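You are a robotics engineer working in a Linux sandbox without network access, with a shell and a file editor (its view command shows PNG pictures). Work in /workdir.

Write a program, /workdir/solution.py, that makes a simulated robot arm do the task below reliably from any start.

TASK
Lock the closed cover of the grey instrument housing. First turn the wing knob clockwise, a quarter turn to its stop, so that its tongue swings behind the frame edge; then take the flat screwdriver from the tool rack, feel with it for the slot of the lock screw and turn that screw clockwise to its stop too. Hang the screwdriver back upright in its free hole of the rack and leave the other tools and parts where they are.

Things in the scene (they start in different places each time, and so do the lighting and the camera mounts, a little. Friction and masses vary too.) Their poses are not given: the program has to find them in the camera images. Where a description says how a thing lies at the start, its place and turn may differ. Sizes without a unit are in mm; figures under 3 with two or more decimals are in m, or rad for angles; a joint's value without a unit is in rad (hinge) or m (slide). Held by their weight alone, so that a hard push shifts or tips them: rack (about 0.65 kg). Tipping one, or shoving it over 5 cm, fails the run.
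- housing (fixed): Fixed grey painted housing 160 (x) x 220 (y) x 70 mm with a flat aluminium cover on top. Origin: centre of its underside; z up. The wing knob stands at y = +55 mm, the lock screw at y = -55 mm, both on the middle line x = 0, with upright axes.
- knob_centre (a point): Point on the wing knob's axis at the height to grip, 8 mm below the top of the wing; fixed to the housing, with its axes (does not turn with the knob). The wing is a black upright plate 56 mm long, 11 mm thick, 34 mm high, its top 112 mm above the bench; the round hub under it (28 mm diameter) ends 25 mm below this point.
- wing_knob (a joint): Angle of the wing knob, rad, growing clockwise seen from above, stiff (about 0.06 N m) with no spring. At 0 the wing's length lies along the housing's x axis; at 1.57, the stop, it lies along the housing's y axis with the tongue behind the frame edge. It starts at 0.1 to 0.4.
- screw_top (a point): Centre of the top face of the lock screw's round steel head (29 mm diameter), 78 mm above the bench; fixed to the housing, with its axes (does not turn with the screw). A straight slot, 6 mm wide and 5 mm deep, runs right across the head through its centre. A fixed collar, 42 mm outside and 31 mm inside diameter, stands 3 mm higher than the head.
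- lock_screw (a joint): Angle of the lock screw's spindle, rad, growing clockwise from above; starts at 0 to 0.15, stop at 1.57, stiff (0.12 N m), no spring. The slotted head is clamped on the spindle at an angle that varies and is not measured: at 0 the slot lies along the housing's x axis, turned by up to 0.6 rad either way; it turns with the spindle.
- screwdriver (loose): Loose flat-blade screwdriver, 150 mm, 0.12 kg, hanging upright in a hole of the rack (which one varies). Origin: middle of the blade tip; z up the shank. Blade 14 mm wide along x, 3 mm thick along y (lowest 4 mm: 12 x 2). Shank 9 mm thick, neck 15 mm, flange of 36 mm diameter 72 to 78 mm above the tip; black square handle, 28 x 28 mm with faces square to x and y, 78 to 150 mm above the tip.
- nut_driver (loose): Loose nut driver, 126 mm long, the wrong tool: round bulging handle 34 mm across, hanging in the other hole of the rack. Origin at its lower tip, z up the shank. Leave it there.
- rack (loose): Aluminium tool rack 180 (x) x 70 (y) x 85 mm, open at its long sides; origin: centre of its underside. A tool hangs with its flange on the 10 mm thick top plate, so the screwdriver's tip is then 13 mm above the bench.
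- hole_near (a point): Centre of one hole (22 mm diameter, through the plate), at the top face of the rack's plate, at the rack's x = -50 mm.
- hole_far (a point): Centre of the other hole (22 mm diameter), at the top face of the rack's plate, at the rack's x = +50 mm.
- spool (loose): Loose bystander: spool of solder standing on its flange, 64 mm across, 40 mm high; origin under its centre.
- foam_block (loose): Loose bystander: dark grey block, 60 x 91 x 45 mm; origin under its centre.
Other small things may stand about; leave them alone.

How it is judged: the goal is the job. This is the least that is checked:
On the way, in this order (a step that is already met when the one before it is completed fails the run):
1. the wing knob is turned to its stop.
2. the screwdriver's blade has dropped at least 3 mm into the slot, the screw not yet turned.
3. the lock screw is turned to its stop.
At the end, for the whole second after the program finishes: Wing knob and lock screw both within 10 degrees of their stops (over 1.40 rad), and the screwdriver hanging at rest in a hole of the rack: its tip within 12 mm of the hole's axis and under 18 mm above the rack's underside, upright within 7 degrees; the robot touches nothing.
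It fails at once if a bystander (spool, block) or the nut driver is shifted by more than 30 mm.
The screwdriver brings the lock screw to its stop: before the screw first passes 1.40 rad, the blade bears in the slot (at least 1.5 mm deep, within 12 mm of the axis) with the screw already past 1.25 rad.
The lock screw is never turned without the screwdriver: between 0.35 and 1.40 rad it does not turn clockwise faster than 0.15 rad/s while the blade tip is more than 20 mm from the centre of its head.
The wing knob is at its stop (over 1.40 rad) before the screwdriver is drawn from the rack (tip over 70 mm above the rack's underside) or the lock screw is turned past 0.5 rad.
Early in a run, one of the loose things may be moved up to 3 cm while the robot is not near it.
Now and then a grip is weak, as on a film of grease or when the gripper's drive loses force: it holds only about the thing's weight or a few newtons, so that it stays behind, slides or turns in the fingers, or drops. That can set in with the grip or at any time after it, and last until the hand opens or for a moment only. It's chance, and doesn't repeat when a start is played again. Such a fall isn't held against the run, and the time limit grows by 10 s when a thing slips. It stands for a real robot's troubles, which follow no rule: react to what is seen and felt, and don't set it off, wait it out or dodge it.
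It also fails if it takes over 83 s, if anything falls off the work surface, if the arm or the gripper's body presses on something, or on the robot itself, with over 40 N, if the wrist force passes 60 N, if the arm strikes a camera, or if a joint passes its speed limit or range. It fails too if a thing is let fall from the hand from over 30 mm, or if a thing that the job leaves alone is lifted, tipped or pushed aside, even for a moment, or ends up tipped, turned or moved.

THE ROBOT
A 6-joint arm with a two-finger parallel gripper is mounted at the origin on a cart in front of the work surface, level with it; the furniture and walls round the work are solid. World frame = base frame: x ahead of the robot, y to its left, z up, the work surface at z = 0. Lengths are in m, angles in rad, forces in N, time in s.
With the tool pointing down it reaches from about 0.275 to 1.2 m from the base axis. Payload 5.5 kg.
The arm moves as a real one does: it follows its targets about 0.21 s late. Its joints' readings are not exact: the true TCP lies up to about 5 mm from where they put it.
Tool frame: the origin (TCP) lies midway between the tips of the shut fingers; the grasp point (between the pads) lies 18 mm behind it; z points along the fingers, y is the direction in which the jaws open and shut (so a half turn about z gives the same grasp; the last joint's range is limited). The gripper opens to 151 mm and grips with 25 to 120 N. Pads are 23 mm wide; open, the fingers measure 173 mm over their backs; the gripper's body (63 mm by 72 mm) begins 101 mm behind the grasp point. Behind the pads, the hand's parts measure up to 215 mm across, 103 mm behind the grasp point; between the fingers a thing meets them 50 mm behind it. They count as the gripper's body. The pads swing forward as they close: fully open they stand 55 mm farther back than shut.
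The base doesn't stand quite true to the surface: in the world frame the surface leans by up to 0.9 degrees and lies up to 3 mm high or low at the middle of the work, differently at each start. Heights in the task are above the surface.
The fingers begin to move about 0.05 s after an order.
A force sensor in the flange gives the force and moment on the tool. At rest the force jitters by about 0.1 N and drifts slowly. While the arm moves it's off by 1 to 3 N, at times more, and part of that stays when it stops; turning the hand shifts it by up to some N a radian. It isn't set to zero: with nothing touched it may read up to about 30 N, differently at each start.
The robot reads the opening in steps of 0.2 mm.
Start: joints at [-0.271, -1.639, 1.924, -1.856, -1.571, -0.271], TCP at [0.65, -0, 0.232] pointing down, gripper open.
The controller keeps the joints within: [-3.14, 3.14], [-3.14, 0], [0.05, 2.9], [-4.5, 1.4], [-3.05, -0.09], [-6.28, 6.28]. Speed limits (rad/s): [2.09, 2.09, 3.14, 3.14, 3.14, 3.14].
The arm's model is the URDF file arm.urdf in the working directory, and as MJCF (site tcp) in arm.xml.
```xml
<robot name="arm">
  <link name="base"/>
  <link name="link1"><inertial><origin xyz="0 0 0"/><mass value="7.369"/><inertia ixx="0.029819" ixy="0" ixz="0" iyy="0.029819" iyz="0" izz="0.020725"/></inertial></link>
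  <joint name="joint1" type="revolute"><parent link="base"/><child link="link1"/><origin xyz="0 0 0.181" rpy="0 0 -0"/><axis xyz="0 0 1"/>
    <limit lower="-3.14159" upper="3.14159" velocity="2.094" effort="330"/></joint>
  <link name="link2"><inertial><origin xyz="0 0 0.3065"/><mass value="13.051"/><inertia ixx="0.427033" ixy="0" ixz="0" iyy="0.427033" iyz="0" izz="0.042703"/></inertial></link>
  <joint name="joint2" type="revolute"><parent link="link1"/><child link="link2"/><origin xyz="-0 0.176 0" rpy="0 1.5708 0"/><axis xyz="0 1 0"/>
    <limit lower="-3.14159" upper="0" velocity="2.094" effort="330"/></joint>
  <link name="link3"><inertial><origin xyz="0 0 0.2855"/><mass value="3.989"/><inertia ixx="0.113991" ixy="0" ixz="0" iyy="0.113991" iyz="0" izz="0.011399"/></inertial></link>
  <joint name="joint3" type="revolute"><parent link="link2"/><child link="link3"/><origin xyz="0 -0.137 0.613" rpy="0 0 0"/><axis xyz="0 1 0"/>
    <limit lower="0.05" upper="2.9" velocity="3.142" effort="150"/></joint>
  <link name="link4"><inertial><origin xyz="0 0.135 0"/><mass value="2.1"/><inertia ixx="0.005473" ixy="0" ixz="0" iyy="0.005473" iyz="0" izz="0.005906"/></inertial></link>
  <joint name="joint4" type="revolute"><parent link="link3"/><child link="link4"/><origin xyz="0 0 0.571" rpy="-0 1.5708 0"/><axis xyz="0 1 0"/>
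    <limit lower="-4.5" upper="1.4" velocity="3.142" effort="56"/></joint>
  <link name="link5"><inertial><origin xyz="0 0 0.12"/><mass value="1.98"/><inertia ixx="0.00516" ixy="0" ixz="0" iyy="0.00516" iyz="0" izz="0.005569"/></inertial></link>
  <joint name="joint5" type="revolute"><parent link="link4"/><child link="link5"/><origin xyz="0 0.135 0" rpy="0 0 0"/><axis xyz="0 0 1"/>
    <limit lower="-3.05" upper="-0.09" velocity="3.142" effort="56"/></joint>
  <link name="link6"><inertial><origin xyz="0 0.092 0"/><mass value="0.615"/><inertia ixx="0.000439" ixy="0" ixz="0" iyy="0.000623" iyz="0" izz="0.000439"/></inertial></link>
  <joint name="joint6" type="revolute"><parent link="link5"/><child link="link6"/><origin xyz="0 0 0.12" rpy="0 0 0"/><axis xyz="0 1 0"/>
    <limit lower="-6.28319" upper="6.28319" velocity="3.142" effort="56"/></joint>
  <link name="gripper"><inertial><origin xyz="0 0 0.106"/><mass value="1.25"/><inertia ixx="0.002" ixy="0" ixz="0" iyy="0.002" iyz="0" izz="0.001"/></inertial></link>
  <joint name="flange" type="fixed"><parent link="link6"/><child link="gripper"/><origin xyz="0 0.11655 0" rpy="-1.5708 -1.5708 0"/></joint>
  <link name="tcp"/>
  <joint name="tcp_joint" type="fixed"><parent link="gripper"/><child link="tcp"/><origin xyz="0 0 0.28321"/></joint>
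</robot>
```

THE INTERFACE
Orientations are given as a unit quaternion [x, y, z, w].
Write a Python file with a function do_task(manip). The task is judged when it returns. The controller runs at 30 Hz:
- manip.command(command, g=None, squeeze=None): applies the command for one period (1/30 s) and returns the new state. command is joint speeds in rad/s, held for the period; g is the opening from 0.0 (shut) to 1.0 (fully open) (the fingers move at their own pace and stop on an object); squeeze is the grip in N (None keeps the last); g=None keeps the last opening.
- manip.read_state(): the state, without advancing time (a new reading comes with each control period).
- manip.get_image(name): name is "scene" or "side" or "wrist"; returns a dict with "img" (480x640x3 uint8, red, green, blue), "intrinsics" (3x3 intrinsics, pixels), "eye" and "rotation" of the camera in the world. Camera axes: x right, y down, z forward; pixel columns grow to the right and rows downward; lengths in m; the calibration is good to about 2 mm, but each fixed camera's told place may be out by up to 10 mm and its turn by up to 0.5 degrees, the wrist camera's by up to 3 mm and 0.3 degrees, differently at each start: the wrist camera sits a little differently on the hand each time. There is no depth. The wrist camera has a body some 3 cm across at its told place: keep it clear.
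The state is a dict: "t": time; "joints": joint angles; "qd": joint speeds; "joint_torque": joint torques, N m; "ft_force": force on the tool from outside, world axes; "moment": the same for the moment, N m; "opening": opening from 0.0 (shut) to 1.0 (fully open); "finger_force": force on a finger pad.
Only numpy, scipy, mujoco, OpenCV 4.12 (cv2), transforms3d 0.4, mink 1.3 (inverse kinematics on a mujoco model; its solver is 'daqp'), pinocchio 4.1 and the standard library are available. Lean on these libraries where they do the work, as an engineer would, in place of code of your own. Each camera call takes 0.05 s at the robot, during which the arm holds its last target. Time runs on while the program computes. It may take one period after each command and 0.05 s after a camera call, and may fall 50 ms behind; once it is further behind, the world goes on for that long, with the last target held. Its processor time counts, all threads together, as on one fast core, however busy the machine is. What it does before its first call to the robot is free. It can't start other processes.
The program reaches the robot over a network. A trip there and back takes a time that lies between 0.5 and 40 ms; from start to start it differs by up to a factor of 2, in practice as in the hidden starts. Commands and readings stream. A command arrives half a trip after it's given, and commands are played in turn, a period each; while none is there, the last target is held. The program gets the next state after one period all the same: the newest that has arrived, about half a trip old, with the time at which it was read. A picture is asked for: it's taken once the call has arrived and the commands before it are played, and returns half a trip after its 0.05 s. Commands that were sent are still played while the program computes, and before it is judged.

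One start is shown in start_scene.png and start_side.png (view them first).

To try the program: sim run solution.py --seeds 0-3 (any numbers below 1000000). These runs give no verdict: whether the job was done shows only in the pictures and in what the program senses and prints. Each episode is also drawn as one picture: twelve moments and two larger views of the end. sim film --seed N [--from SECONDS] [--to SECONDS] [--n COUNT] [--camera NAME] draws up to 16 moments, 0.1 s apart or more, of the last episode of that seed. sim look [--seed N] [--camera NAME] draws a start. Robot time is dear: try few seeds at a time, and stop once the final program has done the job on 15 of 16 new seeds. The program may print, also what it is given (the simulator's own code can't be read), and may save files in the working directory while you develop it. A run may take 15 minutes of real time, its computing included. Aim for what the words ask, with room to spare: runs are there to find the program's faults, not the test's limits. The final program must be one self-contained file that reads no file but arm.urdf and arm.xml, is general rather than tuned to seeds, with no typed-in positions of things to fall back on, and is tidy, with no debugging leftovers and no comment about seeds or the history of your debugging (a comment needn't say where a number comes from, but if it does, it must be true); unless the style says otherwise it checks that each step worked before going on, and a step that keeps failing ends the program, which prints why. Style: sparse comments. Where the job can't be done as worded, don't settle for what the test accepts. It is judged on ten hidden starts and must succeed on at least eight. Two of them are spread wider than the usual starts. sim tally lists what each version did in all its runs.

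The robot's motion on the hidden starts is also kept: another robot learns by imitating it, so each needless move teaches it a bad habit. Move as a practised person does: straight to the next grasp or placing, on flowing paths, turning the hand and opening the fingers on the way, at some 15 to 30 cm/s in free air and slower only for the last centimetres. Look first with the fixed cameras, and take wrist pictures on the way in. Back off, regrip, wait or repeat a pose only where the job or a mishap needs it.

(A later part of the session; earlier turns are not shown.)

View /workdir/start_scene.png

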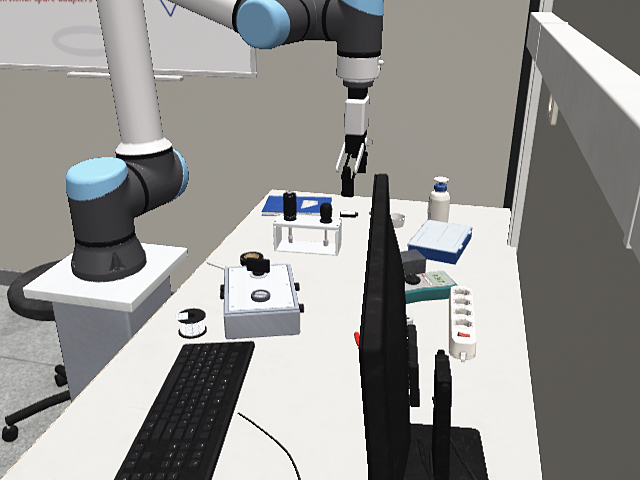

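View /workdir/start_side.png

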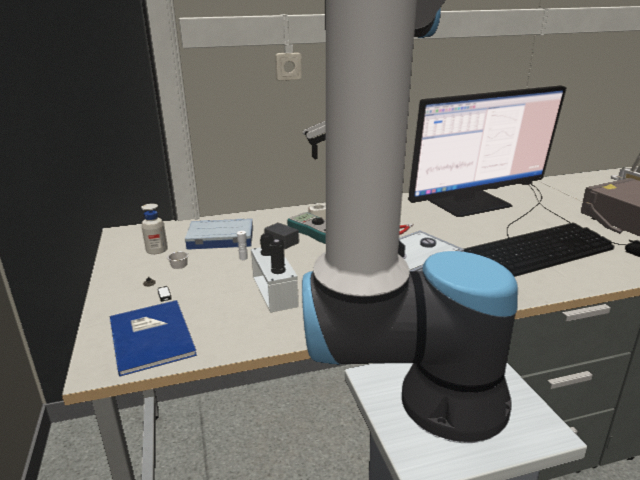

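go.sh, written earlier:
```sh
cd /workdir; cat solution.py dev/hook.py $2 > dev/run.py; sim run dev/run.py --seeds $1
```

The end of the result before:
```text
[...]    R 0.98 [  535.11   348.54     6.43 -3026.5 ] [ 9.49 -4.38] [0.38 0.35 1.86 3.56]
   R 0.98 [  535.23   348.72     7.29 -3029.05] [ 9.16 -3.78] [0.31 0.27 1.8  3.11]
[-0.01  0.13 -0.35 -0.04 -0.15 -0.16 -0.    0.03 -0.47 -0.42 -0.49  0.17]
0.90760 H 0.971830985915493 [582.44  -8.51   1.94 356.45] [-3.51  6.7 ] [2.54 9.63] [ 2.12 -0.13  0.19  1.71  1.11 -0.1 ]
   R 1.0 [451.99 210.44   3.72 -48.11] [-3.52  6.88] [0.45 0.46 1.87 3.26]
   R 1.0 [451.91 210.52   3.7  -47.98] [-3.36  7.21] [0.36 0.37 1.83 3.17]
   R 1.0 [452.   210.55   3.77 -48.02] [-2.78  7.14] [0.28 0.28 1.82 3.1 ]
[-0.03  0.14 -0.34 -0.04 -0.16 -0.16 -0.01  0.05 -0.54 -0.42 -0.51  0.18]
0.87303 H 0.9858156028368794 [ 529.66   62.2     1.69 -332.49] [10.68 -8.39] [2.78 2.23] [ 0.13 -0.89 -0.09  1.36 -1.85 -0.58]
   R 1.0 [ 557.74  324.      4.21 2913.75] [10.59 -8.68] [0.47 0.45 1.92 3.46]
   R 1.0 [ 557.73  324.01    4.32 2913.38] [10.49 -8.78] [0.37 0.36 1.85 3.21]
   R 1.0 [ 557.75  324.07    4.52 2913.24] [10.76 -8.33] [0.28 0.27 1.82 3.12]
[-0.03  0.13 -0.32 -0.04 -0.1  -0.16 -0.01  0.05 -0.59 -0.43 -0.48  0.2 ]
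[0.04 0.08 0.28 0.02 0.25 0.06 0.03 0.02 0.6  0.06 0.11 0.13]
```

```bash
cd /workdir; cat > dev/t5.py <<'E'
import sys;sys.path.insert(0,'/workdir')
import pickle
from solution import *
np.set_printoptions(precision=2,suppress=True,linewidth=220)
d=pickle.load(open('data/cal0.pkl','rb'))
class M:
    def read_state(s): return dict(joints=d['log'][0][-6:])
a=Arm(M());w=View(d['shots'][2][2]);p,R=a.fk(a.q);hp,hR=w.R.T@(p-w.eye),w.R.T@R
e=Estimate()
for k,v in d['fits'][4][4].items(): e.x[e.index[k]]=v
e.reset('shake',0);e.reset('held',[-.0005,0,.0004,0])
for n in (5,6,10):
    v=View(d['shots'][d['fits'][n][0]][2]);v.clear=d['fits'][5][5];v.tcp,v.hand=v.eye+v.R@hp,v.R@hR
    parts,uv=e.pixels(v,held_parts,e.x);mix,nn=outline(v,parts,uv);seen,f=find_edges(v,mix@uv,nn,5)
    r=((seen-mix@uv)*nn).sum(1)
    print(np.c_[mix@uv,nn,r,f][:-24].T)
    print('cap',np.linalg.lstsq(np.c_[nn[-24:],-np.ones(24)],r[-24:],rcond=None)[0])
E
python dev/t5.py
```

```text
[[277.9  280.58 284.97 288.14 293.08 296.51 301.66 305.1  310.08 313.28 317.74 320.48 324.09 316.14 312.9  309.66 306.42 303.18 299.94 296.7  293.47 290.23 286.99 283.75 280.51 277.27 274.03 270.79 267.55]
 [229.2  227.18 224.7  223.42 222.13 221.69 221.68 222.12 223.39 224.66 227.13 229.14 232.61 343.27 343.28 343.28 343.29 343.3  343.3  343.31 343.32 343.32 343.33 343.34 343.35 343.35 343.36 343.37 343.37]
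 [ -0.6   -0.6   -0.37  -0.37  -0.13  -0.13   0.12   0.12   0.37   0.37   0.59   0.59   0.78   0.     0.     0.     0.     0.     0.     0.     0.     0.     0.     0.     0.     0.     0.     0.     0.  ]
 [ -0.8   -0.8   -0.93  -0.93  -0.99  -0.99  -0.99  -0.99  -0.93  -0.93  -0.81  -0.81  -0.62   1.     1.     1.     1.     1.     1.     1.     1.     1.     1.     1.     1.     1.     1.     1.     1.  ]
 [ -0.58  -0.42   0.26  -0.59   0.05   4.55   4.77   5.     4.35   0.39  -0.01  -0.13   0.34   1.1    1.3    1.34   1.32   1.28   1.32   1.32   1.31   1.34   1.36   1.35   1.35   1.36   1.42   1.31   0.33]
 [  1.     1.     1.     1.     1.     1.     0.     0.     1.     1.     1.     1.     1.     1.     1.     1.     1.     1.     1.     1.     1.     1.     1.     1.     1.     1.     1.     1.     1.  ]]
cap [ 0.5  -0.25 -0.01]
[[277.9  280.58 284.97 288.14 293.08 296.51 301.66 305.1  310.08 313.28 317.74 320.48 324.09 316.14 312.9  309.66 306.42 303.18 299.94 296.7  293.47 290.23 286.99 283.75 280.51 277.27 274.03 270.79 267.55]
 [229.2  227.18 224.7  223.42 222.13 221.69 221.68 222.12 223.39 224.66 227.13 229.14 232.61 343.27 343.28 343.28 343.29 343.3  343.3  343.31 343.32 343.32 343.33 343.34 343.35 343.35 343.36 343.37 343.37]
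 [ -0.6   -0.6   -0.37  -0.37  -0.13  -0.13   0.12   0.12   0.37   0.37   0.59   0.59   0.78   0.     0.     0.     0.     0.     0.     0.     0.     0.     0.     0.     0.     0.     0.     0.     0.  ]
 [ -0.8   -0.8   -0.93  -0.93  -0.99  -0.99  -0.99  -0.99  -0.93  -0.93  -0.81  -0.81  -0.62   1.     1.     1.     1.     1.     1.     1.     1.     1.     1.     1.     1.     1.     1.     1.     1.  ]
 [ -0.69  -0.86  -0.32  -0.52  -1.02  -0.41  -0.32  -0.53  -0.41   4.04  -0.33  -0.62   0.17   1.1    1.26   1.36   1.3    1.35   1.29   1.33   1.28   1.34   1.25   1.33   1.25   1.31   1.38   1.25   0.31]
 [  1.     1.     1.     1.     1.     1.     1.     1.     1.     1.     1.     1.     1.     1.     1.     1.     1.     1.     1.     1.     1.     1.     1.     1.     1.     1.     1.     1.     1.  ]]
cap [ 0.53 -0.2  -0.03]
[[277.9  280.58 284.97 288.14 293.08 296.51 301.66 305.1  310.08 313.28 317.74 320.48 324.09 316.14 312.9  309.66 306.42 303.18 299.94 296.7  293.47 290.23 286.99 283.75 280.51 277.27 274.03 270.79 267.55]
 [229.2  227.18 224.7  223.42 222.13 221.69 221.68 222.12 223.39 224.66 227.13 229.14 232.61 343.27 343.28 343.28 343.29 343.3  343.3  343.31 343.32 343.32 343.33 343.34 343.35 343.35 343.36 343.37 343.37]
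 [ -0.6   -0.6   -0.37  -0.37  -0.13  -0.13   0.12   0.12   0.37   0.37   0.59   0.59   0.78   0.     0.     0.     0.     0.     0.     0.     0.     0.     0.     0.     0.     0.     0.     0.     0.  ]
 [ -0.8   -0.8   -0.93  -0.93  -0.99  -0.99  -0.99  -0.99  -0.93  -0.93  -0.81  -0.81  -0.62   1.     1.     1.     1.     1.     1.     1.     1.     1.     1.     1.     1.     1.     1.     1.     1.  ]
 [ -0.64  -0.37   0.03  -0.44  -0.5    4.42  -0.45  -0.32   4.05   0.29  -0.46  -0.27   2.01   1.2    1.22   1.3    1.27   1.35   1.34   1.35   1.31   1.35   1.27   1.31   1.25   1.31   1.31   1.28   0.36]
 [  1.     1.     1.     1.     1.     1.     1.     1.     1.     1.     1.     1.     1.     1.     1.     1.     1.     1.     1.     1.     1.     1.     1.     1.     1.     1.     1.     1.     1.  ]]
cap [ 0.53 -0.21 -0.03]
```

```bash
cd /workdir; cat > dev/ed.py <<'E'
class Ed:
    def __init__(s,f='/workdir/solution.py'): s.f=f; s.t=open(f).read()
    def rep(s,a,b):
        assert s.t.count(a)==1,(s.t.count(a),a); s.t=s.t.replace(a,b)
    def between(s,a,b,new):
        i=s.t.index(a); j=s.t.index(b,i+1); s.t=s.t[:i]+new+s.t[j:]
    def save(s): open(s.f,'w').write(s.t)
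E
PYTHONPATH=dev python - <<'E'
from ed import Ed
e=Ed()
e.rep("box(0.1355, 0.1957, 0.070)","box(0.1352, 0.1953, 0.070)")
e.rep("for x in (-0.036, 0.136)","for x in (-0.0359, 0.1359)")
e.rep("BAND = box(0.0282, 0.0282, 0.1445)\nCAP = drum(0.00605, 0.1507)","CROWN = np.r_[box(0.0283, 0.0283, 0.1443), box(0.0262, 0.0262, 0.147)]\nCAP = drum(0.006, 0.1506)\nNECK = drum(0.0075, 0.045, 0.072)")
e.rep("(DARK, 0, BAND)","(UNSEEN, 0, NECK), (DARK, 0, CROWN)")
e.rep("FLANGE, BAND]","FLANGE, CROWN]")
e.between("    def fit(self, view, model, pause","        for reach in",'''    def fit(self, view, model, pause, only=None):
        """Take in a picture, provided that most of the model's outline is found in it."""
        self.reset("shake", 0, 1 + view.speed / 0.03)
        x, prior = self.x.copy(), np.linalg.inv(self.cov)
        parts, uv = self.pixels(view, model, x)
        slope = np.zeros((*uv.shape, len(x)))
        for k in range(len(x))[self.index.get(only, slice(None))]:
            slope[..., k] = (self.pixels(view, model, x + 1e-6 * (np.arange(len(x)) == k))[1] - uv) / 1e-6
''')
e.between("        share = (found","\n\ndef outline",'''        good = (found & (abs(r) < 1)).sum() >= 0.6 * max(len(r), 12)
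        if good:
            self.x, self.cov = x, np.linalg.inv(information)
        return good
''')
e.rep('''    def load(self, periods=2):''','''    def weak(self):
        return self.state["finger_force"] < 20

    def load(self, periods=2):''')
e.between("    def touch_down","class Job",'''    def touch_down(self, floor, rest=None):
        """Follow the plan, then creep on down until contact or the height floor. Gives whether it touched, and the load before."""
        free = self.load(6) if rest is None else rest
        while self.pose[2] > floor or len(self.plan):
            creeping = self.actual()[2] - self.pose[2] < 0.0025 and not len(self.plan)
            if creeping and rest is None:
                rest = free = np.median(self.loads[-5:], 0)
            if self.load(1)[2] - free[2] > (3.5 if creeping else 8):
                self.halt()
                self.pose[2] = self.actual()[2]
                return True, free
            if len(self.plan) < 5:
                self.pose[2] -= 0.009 * DT
            self.tick()
        return False, free

    def twist(self, end, lever, press, rest):
        """Turn clockwise until the stop, expected at the yaw end, is felt. Breaks off if the grip gives."""
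        width, rate, torques = self.width(), 0, []
        while self.pose[3] > end - 0.5 and self.width() < width + 0.004 and not (self.carrying and self.weak()):
            load = self.load() - rest
            near = self.actual()[3] < end + 0.3
            if not near:
                torques.append(load[5])
            drag = np.clip(np.median(torques[-15:]), 0.06, 0.25) if len(torques) > 25 else 0.16
            if load[5] > drag + (0.1 if near else 0.4):
                self.pose[3] = self.actual()[3]
                return True
            rate = min(rate + 5 * DT, np.clip(5 * (self.pose[3] - end), 0.3, 1.4))
            self.pose[3] -= rate * DT
            self.give_way(load, lever, press)
            self.tick()
        self.pose[3] = self.actual()[3]
        return False


''')
e.between("    def measure_held","    def guide_tip",'''    def measure_held(self, view):
        """Find the screwdriver in the fingers and guide its tip from now on. Gives how far the tip has shifted."""
        est = self.est
        before, expected = est.held, est.pixels(view, held_parts, est.x)[1]

        def put(grips, points):
            return view.tcp + np.array([in_hand(grip, points) for grip in grips]) @ view.hand.T

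        grip, doubt = before, 1
        if view.likeness([before], DRIVER_IN_HAND[:3], put)[0] < 0.9:
            grips = np.array([[*before[:2], slide, swing] for slide in np.arange(-0.012, 0.055, 0.003)
                              for swing in np.arange(-0.6, 0.61, 0.04)])
            grip = grips[np.argmax(view.likeness(grips, DRIVER_IN_HAND, put) - 0.05 * abs(grips[:, 3]))]
            doubt = [5, 1, 3, 5]
        est.reset("held", grip, doubt)
        self.fit(view, held_parts, "held")
        moved = abs(est.pixels(view, held_parts, est.x)[1] - expected)[:, 1].max()
        note('held', self.arm.state['t'], moved, (est.held - before) * 1e3)
        if moved < 1.5:
            est.reset("held", before)
        self.guide_tip()
        return np.linalg.norm(in_hand(est.held, np.zeros(3)) - in_hand(before, np.zeros(3)))

''')
e.rep("        before, expected =",'        est.reset("shake", 0)\n        before, expected =')
e.rep('''    def fit(self, view, model):
        return self.est.fit(view, model, self.arm.keep_going)''','''    def fit(self, view, model, only=None):
        return self.est.fit(view, model, self.arm.keep_going, only)''')
e.rep("arm.twist(np.pi / 2 + est.wing[0], 0.265","arm.twist(wrap(est.housing[3], np.pi) - np.pi / 2, 0.265")
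e.between("            if self.grip_driver(","    def carry",'''            if self.grip_driver(self.over_handle(HANGING_TIP)[:3]):
                arm.aim(self.over_hole(CARRY_HEIGHT), 1.0)
                view = self.lift(0.6)
                if view:
                    if self.blade_is_crosswise(view):
                        self.blade_turn = -np.pi / 2
                        self.guide_tip()
                    return
                self.seat_driver()
            self.let_go()
        raise Failure("no firm grip on the screwdriver")

    def lift(self, seconds):
        """Follow the plan upwards, then take a picture. Stops and gives None if the screwdriver does not come along."""
        arm = self.arm
        for _ in range(round(seconds / DT)):
            arm.tick()
            if arm.weak():
                break
        else:
            view = self.look()
            if self.measure_held(view) < 0.005:
                return view
        print("the screwdriver slips: setting it down for a new grip")
        arm.halt()
        arm.pose = arm.actual()
        arm.run(0.3)
        return None

''')
e.between("    def feel_for_slot","    def past_driver",'''    def feel_for_slot(self):
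        """Lower the blade until it touches. Gives whether it is in the slot, and the load without contact."""
        arm = self.arm
        view = self.look()
        self.measure_held(view)
        self.fit(self.past_driver(view), housing_parts)
        slot = self.over_slot(SCREW_TOP + min(0.003, -self.depth()))
        arm.aim(np.r_[slot[:2], arm.goal()[2], slot[3:]])
        arm.finish(0.45)
        arm.aim(slot, 0.55)
        floor = self.over_slot(SCREW_TOP - 0.010)[2]
        felt, rest = arm.touch_down(floor)
        note('depth', felt, self.depth(), arm.state['t'])
        if not felt or arm.weak():
            self.measure_held(self.look())
            if self.depth() > 0:
                self.regrip_in_slot()
                arm.touch_down(floor, rest)
        return self.depth() > 0.0025 or self.grope(floor, rest), rest

    def grope(self, floor, rest):
        """The blade stands on the head: slide and turn it under light pressure until it sinks in or catches."""
        arm = self.arm
        start, depth = arm.pose.copy(), self.depth()
        for across, angle, seconds in ((0.004, 0, 1), (-0.004, 0, 2), (0, -0.4, 1.2), (0, 1.8, 4)):
            arm.aim(np.r_[start[:2] + across * rot_z(start[3])[:2, 1], arm.pose[2], start[3] + angle, start[4:]], seconds)
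            while len(arm.plan):
                load = arm.load() - rest
                if self.depth() > depth + 0.001 or abs(load[5]) > 0.08:
                    arm.halt()
                    arm.pose = arm.actual()
                    arm.touch_down(floor, rest)
                    self.blade_turn += np.round((self.over_slot(0)[3] - arm.pose[3]) / (np.pi / 2)) * np.pi / 2
                    self.guide_tip()
                    return self.depth() > 0.001
                arm.pose[2] += np.clip((load[2] - 7) * 0.0003, -0.003, 0.003) * DT
                arm.tick()
        return False

    def regrip_in_slot(self):
        """The screwdriver stands in the slot, fenced by the fingers, while they let go for a moment."""
        arm = self.arm
        tip = arm.actual()
        arm.open(0.036)
        arm.run(0.2)
        if self.est.held[2] > 0.008:
            arm.aim(raised(tip, -self.est.held[2]))
            arm.arrive()
        if not self.grip_driver(tip[:3]):
            raise Dropped
        self.measure_held(self.look())

''')
e.between("    def lock_screw","    def seat_driver",'''    def turn_screw(self, rest):
        arm, est = self.arm, self.est
        end = wrap(est.housing[3], np.pi) + self.slot_at_start - 1.55 - BLADE_PLAY
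        for _ in range(3):
            start = arm.pose[3]
            stopped = arm.twist(end, 0.375, 4, rest)
            gave = arm.weak()
            note('screw', stopped, arm.actual()[3] - end, arm.state['t'])
            arm.aim(arm.pose + [0, 0, 0, min(0.2, start - arm.pose[3]), 0, 0], 0.35)
            arm.run(0.2)
            if gave or arm.weak():
                print("the grip gives: renewing it")
                arm.finish()
                self.regrip_in_slot()
            if stopped or not gave:
                break
        return stopped

    def lock_screw(self):
        arm, est = self.arm, self.est
        self.carry(self.over_slot, SCREW_TOP + 0.02)
        stopped = slipped = False
        for _ in range(4):
            inside, rest = self.feel_for_slot()
            if inside and slipped:
                self.regrip_in_slot()
            if inside and not stopped:
                stopped = self.turn_screw(rest)
            arm.aim(raised(arm.goal(), CARRY_HEIGHT - SCREW_TOP + self.depth()), 0.75)
            view = self.lift(0.3)
            slipped = view is None
            if slipped:
                view = self.look()
                self.measure_held(view)
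            self.guess_slot(self.past_driver(view), self.slot_at_start - 0.8)
            self.fit(view, housing_parts)
            note('turned', self.slot_at_start - est.slot[0])
            stopped = self.screw_locked = stopped and self.slot_at_start - est.slot[0] > 1.3
            if stopped and not slipped:
                return
            if not slipped:
                print("the screw is short of its stop: setting the blade in again")
                arm.aim(raised(arm.goal(), SCREW_TOP + 0.02 - CARRY_HEIGHT), 0.6)
                arm.finish()
        raise Failure("the lock screw does not reach its stop")

''')
e.rep("arm.touch_down(self.over_hole(HANGING_TIP), 0.002, 0.005)","arm.touch_down(self.over_hole(HANGING_TIP - 0.005)[2])")
e.rep('''            arm.aim(self.over_hole(PLATE_TOP + 0.012))
''','''            arm.aim(self.over_hole(min(PLATE_TOP + 0.012, arm.actual()[2] - est.rack[2])))
''')
e.between("        self.approach_rack()\n","\n\ndef do_task",'''        self.approach_rack()
        for _ in range(3):
            try:
                if not self.screw_locked:
                    self.draw_driver()
                    self.lock_screw()
                    self.carry(self.over_hole, PLATE_TOP + 0.025)
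                    self.seat_driver()
                    if not self.let_go():
                        raise Dropped
                return
            except Dropped:
                self.recover()
        raise Failure("the screwdriver keeps slipping out of the fingers")

    def recover(self):
        note('DROPPED', self.arm.state['t'])
        self.arm.halt()
        self.arm.run(1)
        self.look()
        self.manip.get_image('scene')
        if not self.let_go():
            raise Failure("dropped")
''')
e.rep('''        dark, light = (self.read(self.tone, self.project(base + place(poses, p))).clip(0, 0.7).mean(1) for p in (dark, light))
        weight = np.exp((light - dark) * 30)
''','''
        def mean_tone(points):
            uv = self.project(base + place(poses, points))
            return np.average(self.read(self.tone, uv).clip(0, 0.7), 1, self.read(self.clear, uv) + 0.01)

        weight = np.exp((mean_tone(light) - mean_tone(dark)) * 40)
''')
e.save()
E
sh dev/go.sh 0-3
```

```text
seed 0: ran (22.32 s, 0.07 s of it while the program computed)
  peaks (forces smoothed over 0.04 s; joint_speed as a share of its limit): {'wrist_N': 10.8, 'joint_speed': 0.44}
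  printed:
    coarse [ 0.596  -0.0482 -0.4194] 0.9655 [ 0.601  -0.0754 -0.393 ] 0.8187 [ 0.5236  0.405  -2.9856] 0.9451
    knob True -1.5859 3.8
    rack [ 0.5338  0.3473 -3.0119] 0.9147
    held 8.9083 0.5307 [ 0.094  -0.1142 -0.276   5.1101]
    blade [0.5113 1.0401] 1.1795
    held 11.4 0.789 [ 0.044  -0.1115 -0.3235  6.6061]
    depth True 0.0048 12.9333
    screw True -0.1001 15.2333
    held 15.7333 0.5614 [ 0.0946  0.2777 -0.1131  4.3498]
    turned 1.6121
    held 18.3 0.6748 [ 0.1024  0.0751 -0.1219  5.3398]
    seat True 0.0 19.9667
    rack [ 0.5349  0.3492 -3.029 ] 0.9384
    done: knob and screw are at their stops and the screwdriver hangs in the rack
    tag 88104
seed 1: ran (20.32 s, 0.05 s of it while the program computed)
  peaks (forces smoothed over 0.04 s; joint_speed as a share of its limit): {'wrist_N': 18.2, 'joint_speed': 0.46}
  printed:
    coarse [ 0.5853 -0.0104  0.3484] 0.9271 [ 0.5816 -0.0051  0.3876] 0.982 [0.4479 0.2098 0.0728] 0.9444
    knob True -1.5881 3.7417
    rack [ 0.4518  0.213  -0.0432] 0.9509
    held 7.8833 1.087 [ 0.7938  0.8346 -1.5848  7.2583]
    blade [0.4872 0.7641] 1.0103
    held 9.775 0.998 [ 0.6444  0.8589 -1.3807  7.9001]
    depth True 0.0054 11.375
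    screw True -0.1297 13.775
    held 14.3583 1.4598 [ 0.821   0.871  -1.158   6.1685]
    turned 1.5026
    held 16.275 1.1906 [ 0.597   0.5153 -0.9885  7.1229]
    seat True -0.0 17.975
    rack [ 0.455   0.2132 -0.0484] 0.9837
    done: knob and screw are at their stops and the screwdriver hangs in the rack
    tag 90760
seed 2: ran (21.4 s)
  peaks (forces smoothed over 0.04 s; joint_speed as a share of its limit): {'wrist_N': 11.29, 'joint_speed': 0.61}
  printed:
    coarse [ 0.5231  0.0706 -0.354 ] 0.9583 [ 0.5315  0.0593 -0.3194] 0.8214 [0.5418 0.3431 2.8468] 0.934
    knob True -1.5848 3.7917
    rack [0.5563 0.3241 2.932 ] 0.8875
    held 8.4167 1.0738 [ 0.3278 -0.4395  0.1712  1.0171]
    blade [1.022 1.044] 1.0659
    held 10.2667 1.1369 [ 0.3595 -0.4268  0.0207  2.5171]
    depth True 0.0029 11.65
    screw True -0.3401 14.75
    held 15.25 2.5045 [ 0.599   0.0709  1.0243 -1.606 ]
    turned 1.6446
    held 17.1333 0.4834 [ 0.2288  0.0152 -0.9111  2.7437]
    seat True -0.0009 19.0167
    rack [0.5554 0.3242 2.904 ] 0.8646
    done: knob and screw are at their stops and the screwdriver hangs in the rack
    tag 87303
seed 3: ran (25.28 s)
  peaks (forces smoothed over 0.04 s; joint_speed as a share of its limit): {'wrist_N': 12.75, 'joint_speed': 0.58}
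  printed:
    coarse [ 0.5559 -0.1056  0.056 ] 0.9583 [ 0.554  -0.0845  0.0934] 0.7792 [0.5724 0.2991 2.8466] 0.9224
    knob True -1.5798 3.7917
    rack [0.5767 0.3375 2.9736] 0.875
    rack [0.5751 0.3369 2.9689] 0.8542
    held 11.8583 1.0459 [ 0.2722 -0.2399  0.267   0.9546]
    blade [0.4211 0.5837] 0.9713
    held 14.425 1.0193 [ 0.2001 -0.2295  0.3481  1.489 ]
    depth True 0.0058 16.025
    screw True -0.0389 18.125
    held 18.625 1.0934 [ 0.4516  0.0911  0.0666 -0.5701]
    turned 1.4657
    held 21.2333 1.114 [ 0.3178 -0.035   0.1636  1.6641]
    seat True -0.0 22.9
    rack [0.5761 0.3366 2.9736] 0.9445
    done: knob and screw are at their stops and the screwdriver hangs in the rack
    tag 87502
seed 0 drawn, picture: /workdir/pics/film_22_0.png
seed 1 drawn, picture: /workdir/pics/film_22_1.png
seed 2 drawn, picture: /workdir/pics/film_22_2.png
seed 3 drawn, picture: /workdir/pics/film_22_3.png
4 run
```

```bash
cd /workdir; python dev/show.py 87502 pics 6 7 8; cp pics/g.png pics/g2.png; python dev/show.py 87303 pics 6 7 8 9 10 11; python dev/show.py 87303 log 11.3 15.3 4
python - <<'E'
import cv2,numpy as np,pickle
d=pickle.load(open('data/r_87303.pkl','rb'))
L=[cv2.resize(np.uint8(255*(d['shots'][k][2]['img'][170:260,240:360]/255)**.7),None,fx=4,fy=4,interpolation=cv2.INTER_CUBIC) for k in (8,9,10,11)]
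cv2.imwrite('pics/h.png',np.vstack([np.hstack(L)[...,::-1],cv2.imread('pics/g.png'),cv2.imread('pics/g2.png')]))
E
```

View /workdir/pics/h.png

```text
3 0.93 housing_parts 1.00 mount [ 0.01 -0.05  0.22 -1.22  0.53  0.16] lean [  4.49 -14.61] housing [554.42 -86.92   2.06  61.81] wing [-256.2] slot [143.98]
4 1.38 housing_parts 1.00 mount [ 0.04 -0.04  0.2  -1.46  0.09 -0.02] lean [ -1.16 -16.73] housing [554.95 -87.1    1.81  62.98] wing [-282.78] slot [145.62]
5 4.22 housing_parts 1.00 mount [ 0.42  0.64  0.43 -0.65  0.79  0.11] lean [ -1.14 -18.27] housing [554.67 -87.73   1.91  62.43] wing [-1574.31] slot [146.04]
6 6.08 hanging_parts 1.00 mount [ 0.39  0.5   0.71 -0.67  1.21  0.24] lean [  0.13 -17.65] rack [ 577.34  334.86    3.28 2968.02] hanging [  0.22  -0.21 886.07]
7 7.27 hanging_parts 1.00 mount [ 0.37  0.51  0.93 -1.66  1.56  0.32] lean [  1.53 -16.25] rack [ 576.73  335.98    4.16 2968.61] hanging [  0.28  -0.13 899.28]
8 9.18 hanging_parts 1.00 mount [ 0.37  0.46  1.03 -1.73  1.56  0.32] lean [  1.64 -16.2 ] rack [ 576.42  336.18    3.02 2965.94] hanging [-0.34  0.29 21.51]
9 10.27 hanging_parts 1.00 mount [ 0.29  0.49  1.06 -1.43  1.68  0.36] lean [  2.1  -16.49] rack [ 576.45  336.27    3.12 2967.24] hanging [-0.38  0.22 19.42]
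10 11.86 held_parts 1.00 held [-0.18 -0.24  0.64  0.95]
11 14.34 held_parts 1.00 held [-0.25 -0.23  0.72  1.49]
11 14.34 housing_parts 1.00 mount [-0.12  0.51  1.08 -1.25  1.92 -0.05] lean [  1.28 -15.97] housing [554.63 -87.13   1.36  62.25] wing [-1574.17] slot [146.56]
12 18.62 held_parts 1.00 held [-0.    0.09  0.44 -0.57]
12 18.62 housing_parts 1.00 mount [-0.03  0.46  1.06 -1.56  2.23 -0.1 ] lean [  0.79 -15.79] housing [554.63 -87.43   1.44  62.43] wing [-1574.09] slot [-1319.65]
13 21.14 held_parts 1.00 held [-0.14 -0.03  0.54  1.66]
13 21.14 rack_parts 1.00 rack [ 576.65  336.64    3.18 2968.74]
14 23.87 hanging_parts 1.00 mount [ 0.08  0.43  1.5  -0.42  2.   -0.17] lean [  1.7  -16.81] rack [ 576.66  336.66    3.04 2968.8 ] hanging [ -0.2    1.04 216.15]
3 0.93 housing_parts 1.00 mount [-0.01 -0.08  0.14 -0.63  0.41  0.13] lean [ 1.32 -9.09] housing [ 527.09   61.92    1.45 -334.72] wing [-301.61] slot [312.11]
4 1.38 housing_parts 1.00 mount [ 0.18 -0.15  0.11 -0.41  0.29  0.1 ] lean [ 1.85 -7.34] housing [ 527.74   61.67    1.4  -332.85] wing [-304.07] slot [315.23]
5 4.22 housing_parts 1.00 mount [ 0.56 -1.25 -0.14 -0.51 -1.   -0.35] lean [ 4.59 -6.27] housing [ 528.84   61.54    2.25 -332.9 ] wing [-1575.31] slot [315.77]
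6 5.54 hanging_parts 1.00 mount [ 0.54 -1.32  0.08 -0.44 -0.65 -0.25] lean [ 5.4  -5.85] rack [ 557.72  321.98    4.71 2919.08] hanging [   0.26   -0.33 1122.22]
7 6.83 hanging_parts 1.00 mount [ 0.44 -1.36  0.2  -1.11 -0.79 -0.26] lean [ 6.64 -6.01] rack [ 558.17  322.85    5.28 2915.02] hanging [   0.21   -0.31 1140.21]
8 8.42 held_parts 1.00 held [-0.06 -0.44  0.55  1.02]
9 10.27 held_parts 1.00 held [-0.03 -0.43  0.4   2.52]
9 10.27 housing_parts 1.00 mount [-0.04 -2.02 -0.02 -1.12 -0.98 -0.73] lean [ 7.25 -5.96] housing [ 529.63   61.59    1.98 -332.51] wing [-1573.67] slot [315.2]
10 15.25 held_parts 1.00 held [ 0.21  0.07  1.4  -1.61]
10 15.25 housing_parts 1.00 mount [-0.07 -1.81  0.05 -0.99 -1.04 -1.15] lean [ 7.4  -5.55] housing [ 529.72   61.46    1.85 -332.  ] wing [-1573.39] slot [-1328.81]
11 17.13 held_parts 1.00 held [0.44 0.09 0.49 1.14]
11 17.13 rack_parts 1.00 rack [ 557.93  323.58    5.15 2913.05]
12 19.98 hanging_parts 1.00 mount [-0.1  -1.77 -0.04 -1.   -0.88 -1.15] lean [ 7.58 -5.8 ] rack [ 557.77  323.41    4.79 2913.33] hanging [  -0.56    0.36 -262.43]
11.32 cmd 493.2 -43.0 77.2 -0.017 | at 493.1 -42.9 78.9 -0.017 | F -1.1 0.7 -6.7 M -0.02 0.10 0.005 | w 26.2 f 70
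11.45 cmd 493.2 -43.0 76.0 -0.017 | at 493.1 -42.9 77.7 -0.017 | F -1.4 0.4 -7.2 M -0.02 0.10 0.002 | w 26.2 f 70
11.58 cmd 493.2 -43.0 74.8 -0.017 | at 493.1 -42.9 76.5 -0.017 | F -0.8 0.6 -8.3 M -0.03 0.10 0.008 | w 26.2 f 70
11.72 cmd 493.2 -43.0 76.1 -0.034 | at 493.3 -43.0 75.6 -0.018 | F -0.5 0.1 -7.6 M -0.33 0.08 0.013 | w 26.2 f 70
11.85 cmd 493.2 -43.0 76.0 -0.134 | at 493.1 -43.0 75.5 -0.034 | F -0.2 -0.3 -7.1 M -0.44 0.13 0.021 | w 26.2 f 70
11.98 cmd 493.2 -43.0 76.0 -0.311 | at 493.1 -43.1 75.8 -0.105 | F -1.5 0.0 -6.7 M -0.71 0.20 0.023 | w 26.2 f 70
12.12 cmd 493.2 -43.0 75.9 -0.497 | at 493.1 -43.2 75.9 -0.240 | F -1.1 -0.7 -6.9 M -0.83 0.45 0.019 | w 26.2 f 70
12.25 cmd 493.2 -43.1 75.9 -0.684 | at 493.3 -43.4 76.1 -0.408 | F -0.3 -2.9 -5.3 M -1.48 0.51 0.026 | w 26.2 f 71
12.38 cmd 493.2 -43.2 75.9 -0.871 | at 493.4 -43.6 76.2 -0.589 | F -1.8 -2.6 -3.3 M -1.45 0.51 0.134 | w 26.2 f 71
12.52 cmd 493.2 -43.3 75.9 -1.057 | at 493.4 -43.6 76.2 -0.774 | F -0.4 -4.1 -3.7 M -1.12 0.83 0.173 | w 26.2 f 71
12.65 cmd 493.2 -43.4 75.9 -1.244 | at 493.3 -43.6 76.2 -0.960 | F -1.5 -3.0 -1.7 M -0.89 0.85 0.151 | w 26.2 f 71
12.78 cmd 493.1 -43.4 76.0 -1.431 | at 493.3 -43.7 76.2 -1.146 | F -0.9 -0.9 -2.4 M -0.60 0.90 0.165 | w 26.2 f 71
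12.92 cmd 493.1 -43.4 76.0 -1.617 | at 493.3 -43.6 76.2 -1.333 | F -2.9 -2.0 -2.1 M -0.29 0.90 0.159 | w 26.2 f 71
13.05 cmd 493.0 -43.4 76.0 -1.770 | at 493.2 -43.6 76.2 -1.519 | F -1.1 -1.1 -2.1 M -0.02 0.86 0.176 | w 26.2 f 71
13.18 cmd 493.0 -43.4 76.0 -1.846 | at 493.2 -43.5 76.2 -1.679 | F -1.7 -2.2 -3.5 M 0.20 0.73 0.141 | w 26.2 f 71
13.32 cmd 493.0 -43.4 76.1 -1.888 | at 493.1 -43.5 76.2 -1.787 | F -1.1 -0.8 -2.8 M 0.33 0.64 0.146 | w 26.2 f 71
13.45 cmd 493.0 -43.4 76.1 -1.928 | at 493.1 -43.5 76.2 -1.854 | F -2.6 -1.8 -3.0 M 0.42 0.55 0.135 | w 26.2 f 71
13.58 cmd 493.0 -43.4 76.1 -1.968 | at 493.1 -43.4 76.2 -1.903 | F -1.9 -2.0 -3.8 M 0.47 0.47 0.143 | w 26.2 f 71
13.72 cmd 493.0 -43.4 76.1 -2.008 | at 493.1 -43.4 76.2 -1.946 | F -1.3 -1.7 -3.8 M 0.51 0.42 0.144 | w 26.2 f 71
13.85 cmd 493.0 -43.4 76.1 -2.048 | at 493.1 -43.4 76.2 -1.987 | F -0.9 -2.3 -3.8 M 0.55 0.38 0.155 | w 26.2 f 71
13.98 cmd 493.0 -43.4 76.1 -2.088 | at 493.1 -43.4 76.2 -2.027 | F -1.3 -0.8 -4.2 M 0.57 0.33 0.137 | w 26.2 f 71
14.12 cmd 493.0 -43.4 76.1 -2.128 | at 493.1 -43.4 76.2 -2.067 | F -1.1 -1.0 -4.1 M 0.59 0.29 0.143 | w 26.2 f 71
14.25 cmd 493.0 -43.3 76.1 -2.168 | at 493.1 -43.3 76.2 -2.107 | F -1.0 -1.3 -3.9 M 0.60 0.25 0.151 | w 26.2 f 71
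14.38 cmd 493.0 -43.3 76.1 -2.208 | at 493.1 -43.3 76.2 -2.147 | F -1.3 -1.4 -3.8 M 0.60 0.22 0.182 | w 26.2 f 71
14.52 cmd 493.0 -43.3 76.1 -2.248 | at 493.1 -43.3 76.3 -2.187 | F -1.6 -1.8 -4.3 M 0.42 0.26 0.225 | w 26.2 f 71
14.65 cmd 493.0 -43.3 76.1 -2.288 | at 493.1 -43.3 76.3 -2.227 | F -1.3 -1.9 -3.2 M 0.22 0.32 0.251 | w 26.2 f 71
14.78 cmd 493.0 -43.3 76.1 -2.253 | at 493.1 -43.4 76.3 -2.267 | F -2.5 -2.0 -4.1 M 0.17 0.28 0.289 | w 26.2 f 71
14.92 cmd 493.0 -43.3 76.1 -2.040 | at 493.1 -43.4 76.3 -2.253 | F -3.1 -2.9 -4.1 M -0.04 0.30 0.148 | w 26.2 f 71
15.05 cmd 492.9 -43.3 79.4 -2.033 | at 493.0 -43.4 76.3 -2.129 | F -1.6 -2.2 -4.6 M -0.09 0.30 0.070 | w 26.2 f 71
15.18 cmd 492.8 -43.5 99.3 -2.057 | at 492.5 -43.1 78.8 -2.067 | F -0.8 -1.5 -9.0 M 0.09 -0.31 0.005 | w 26.2 f 71
```

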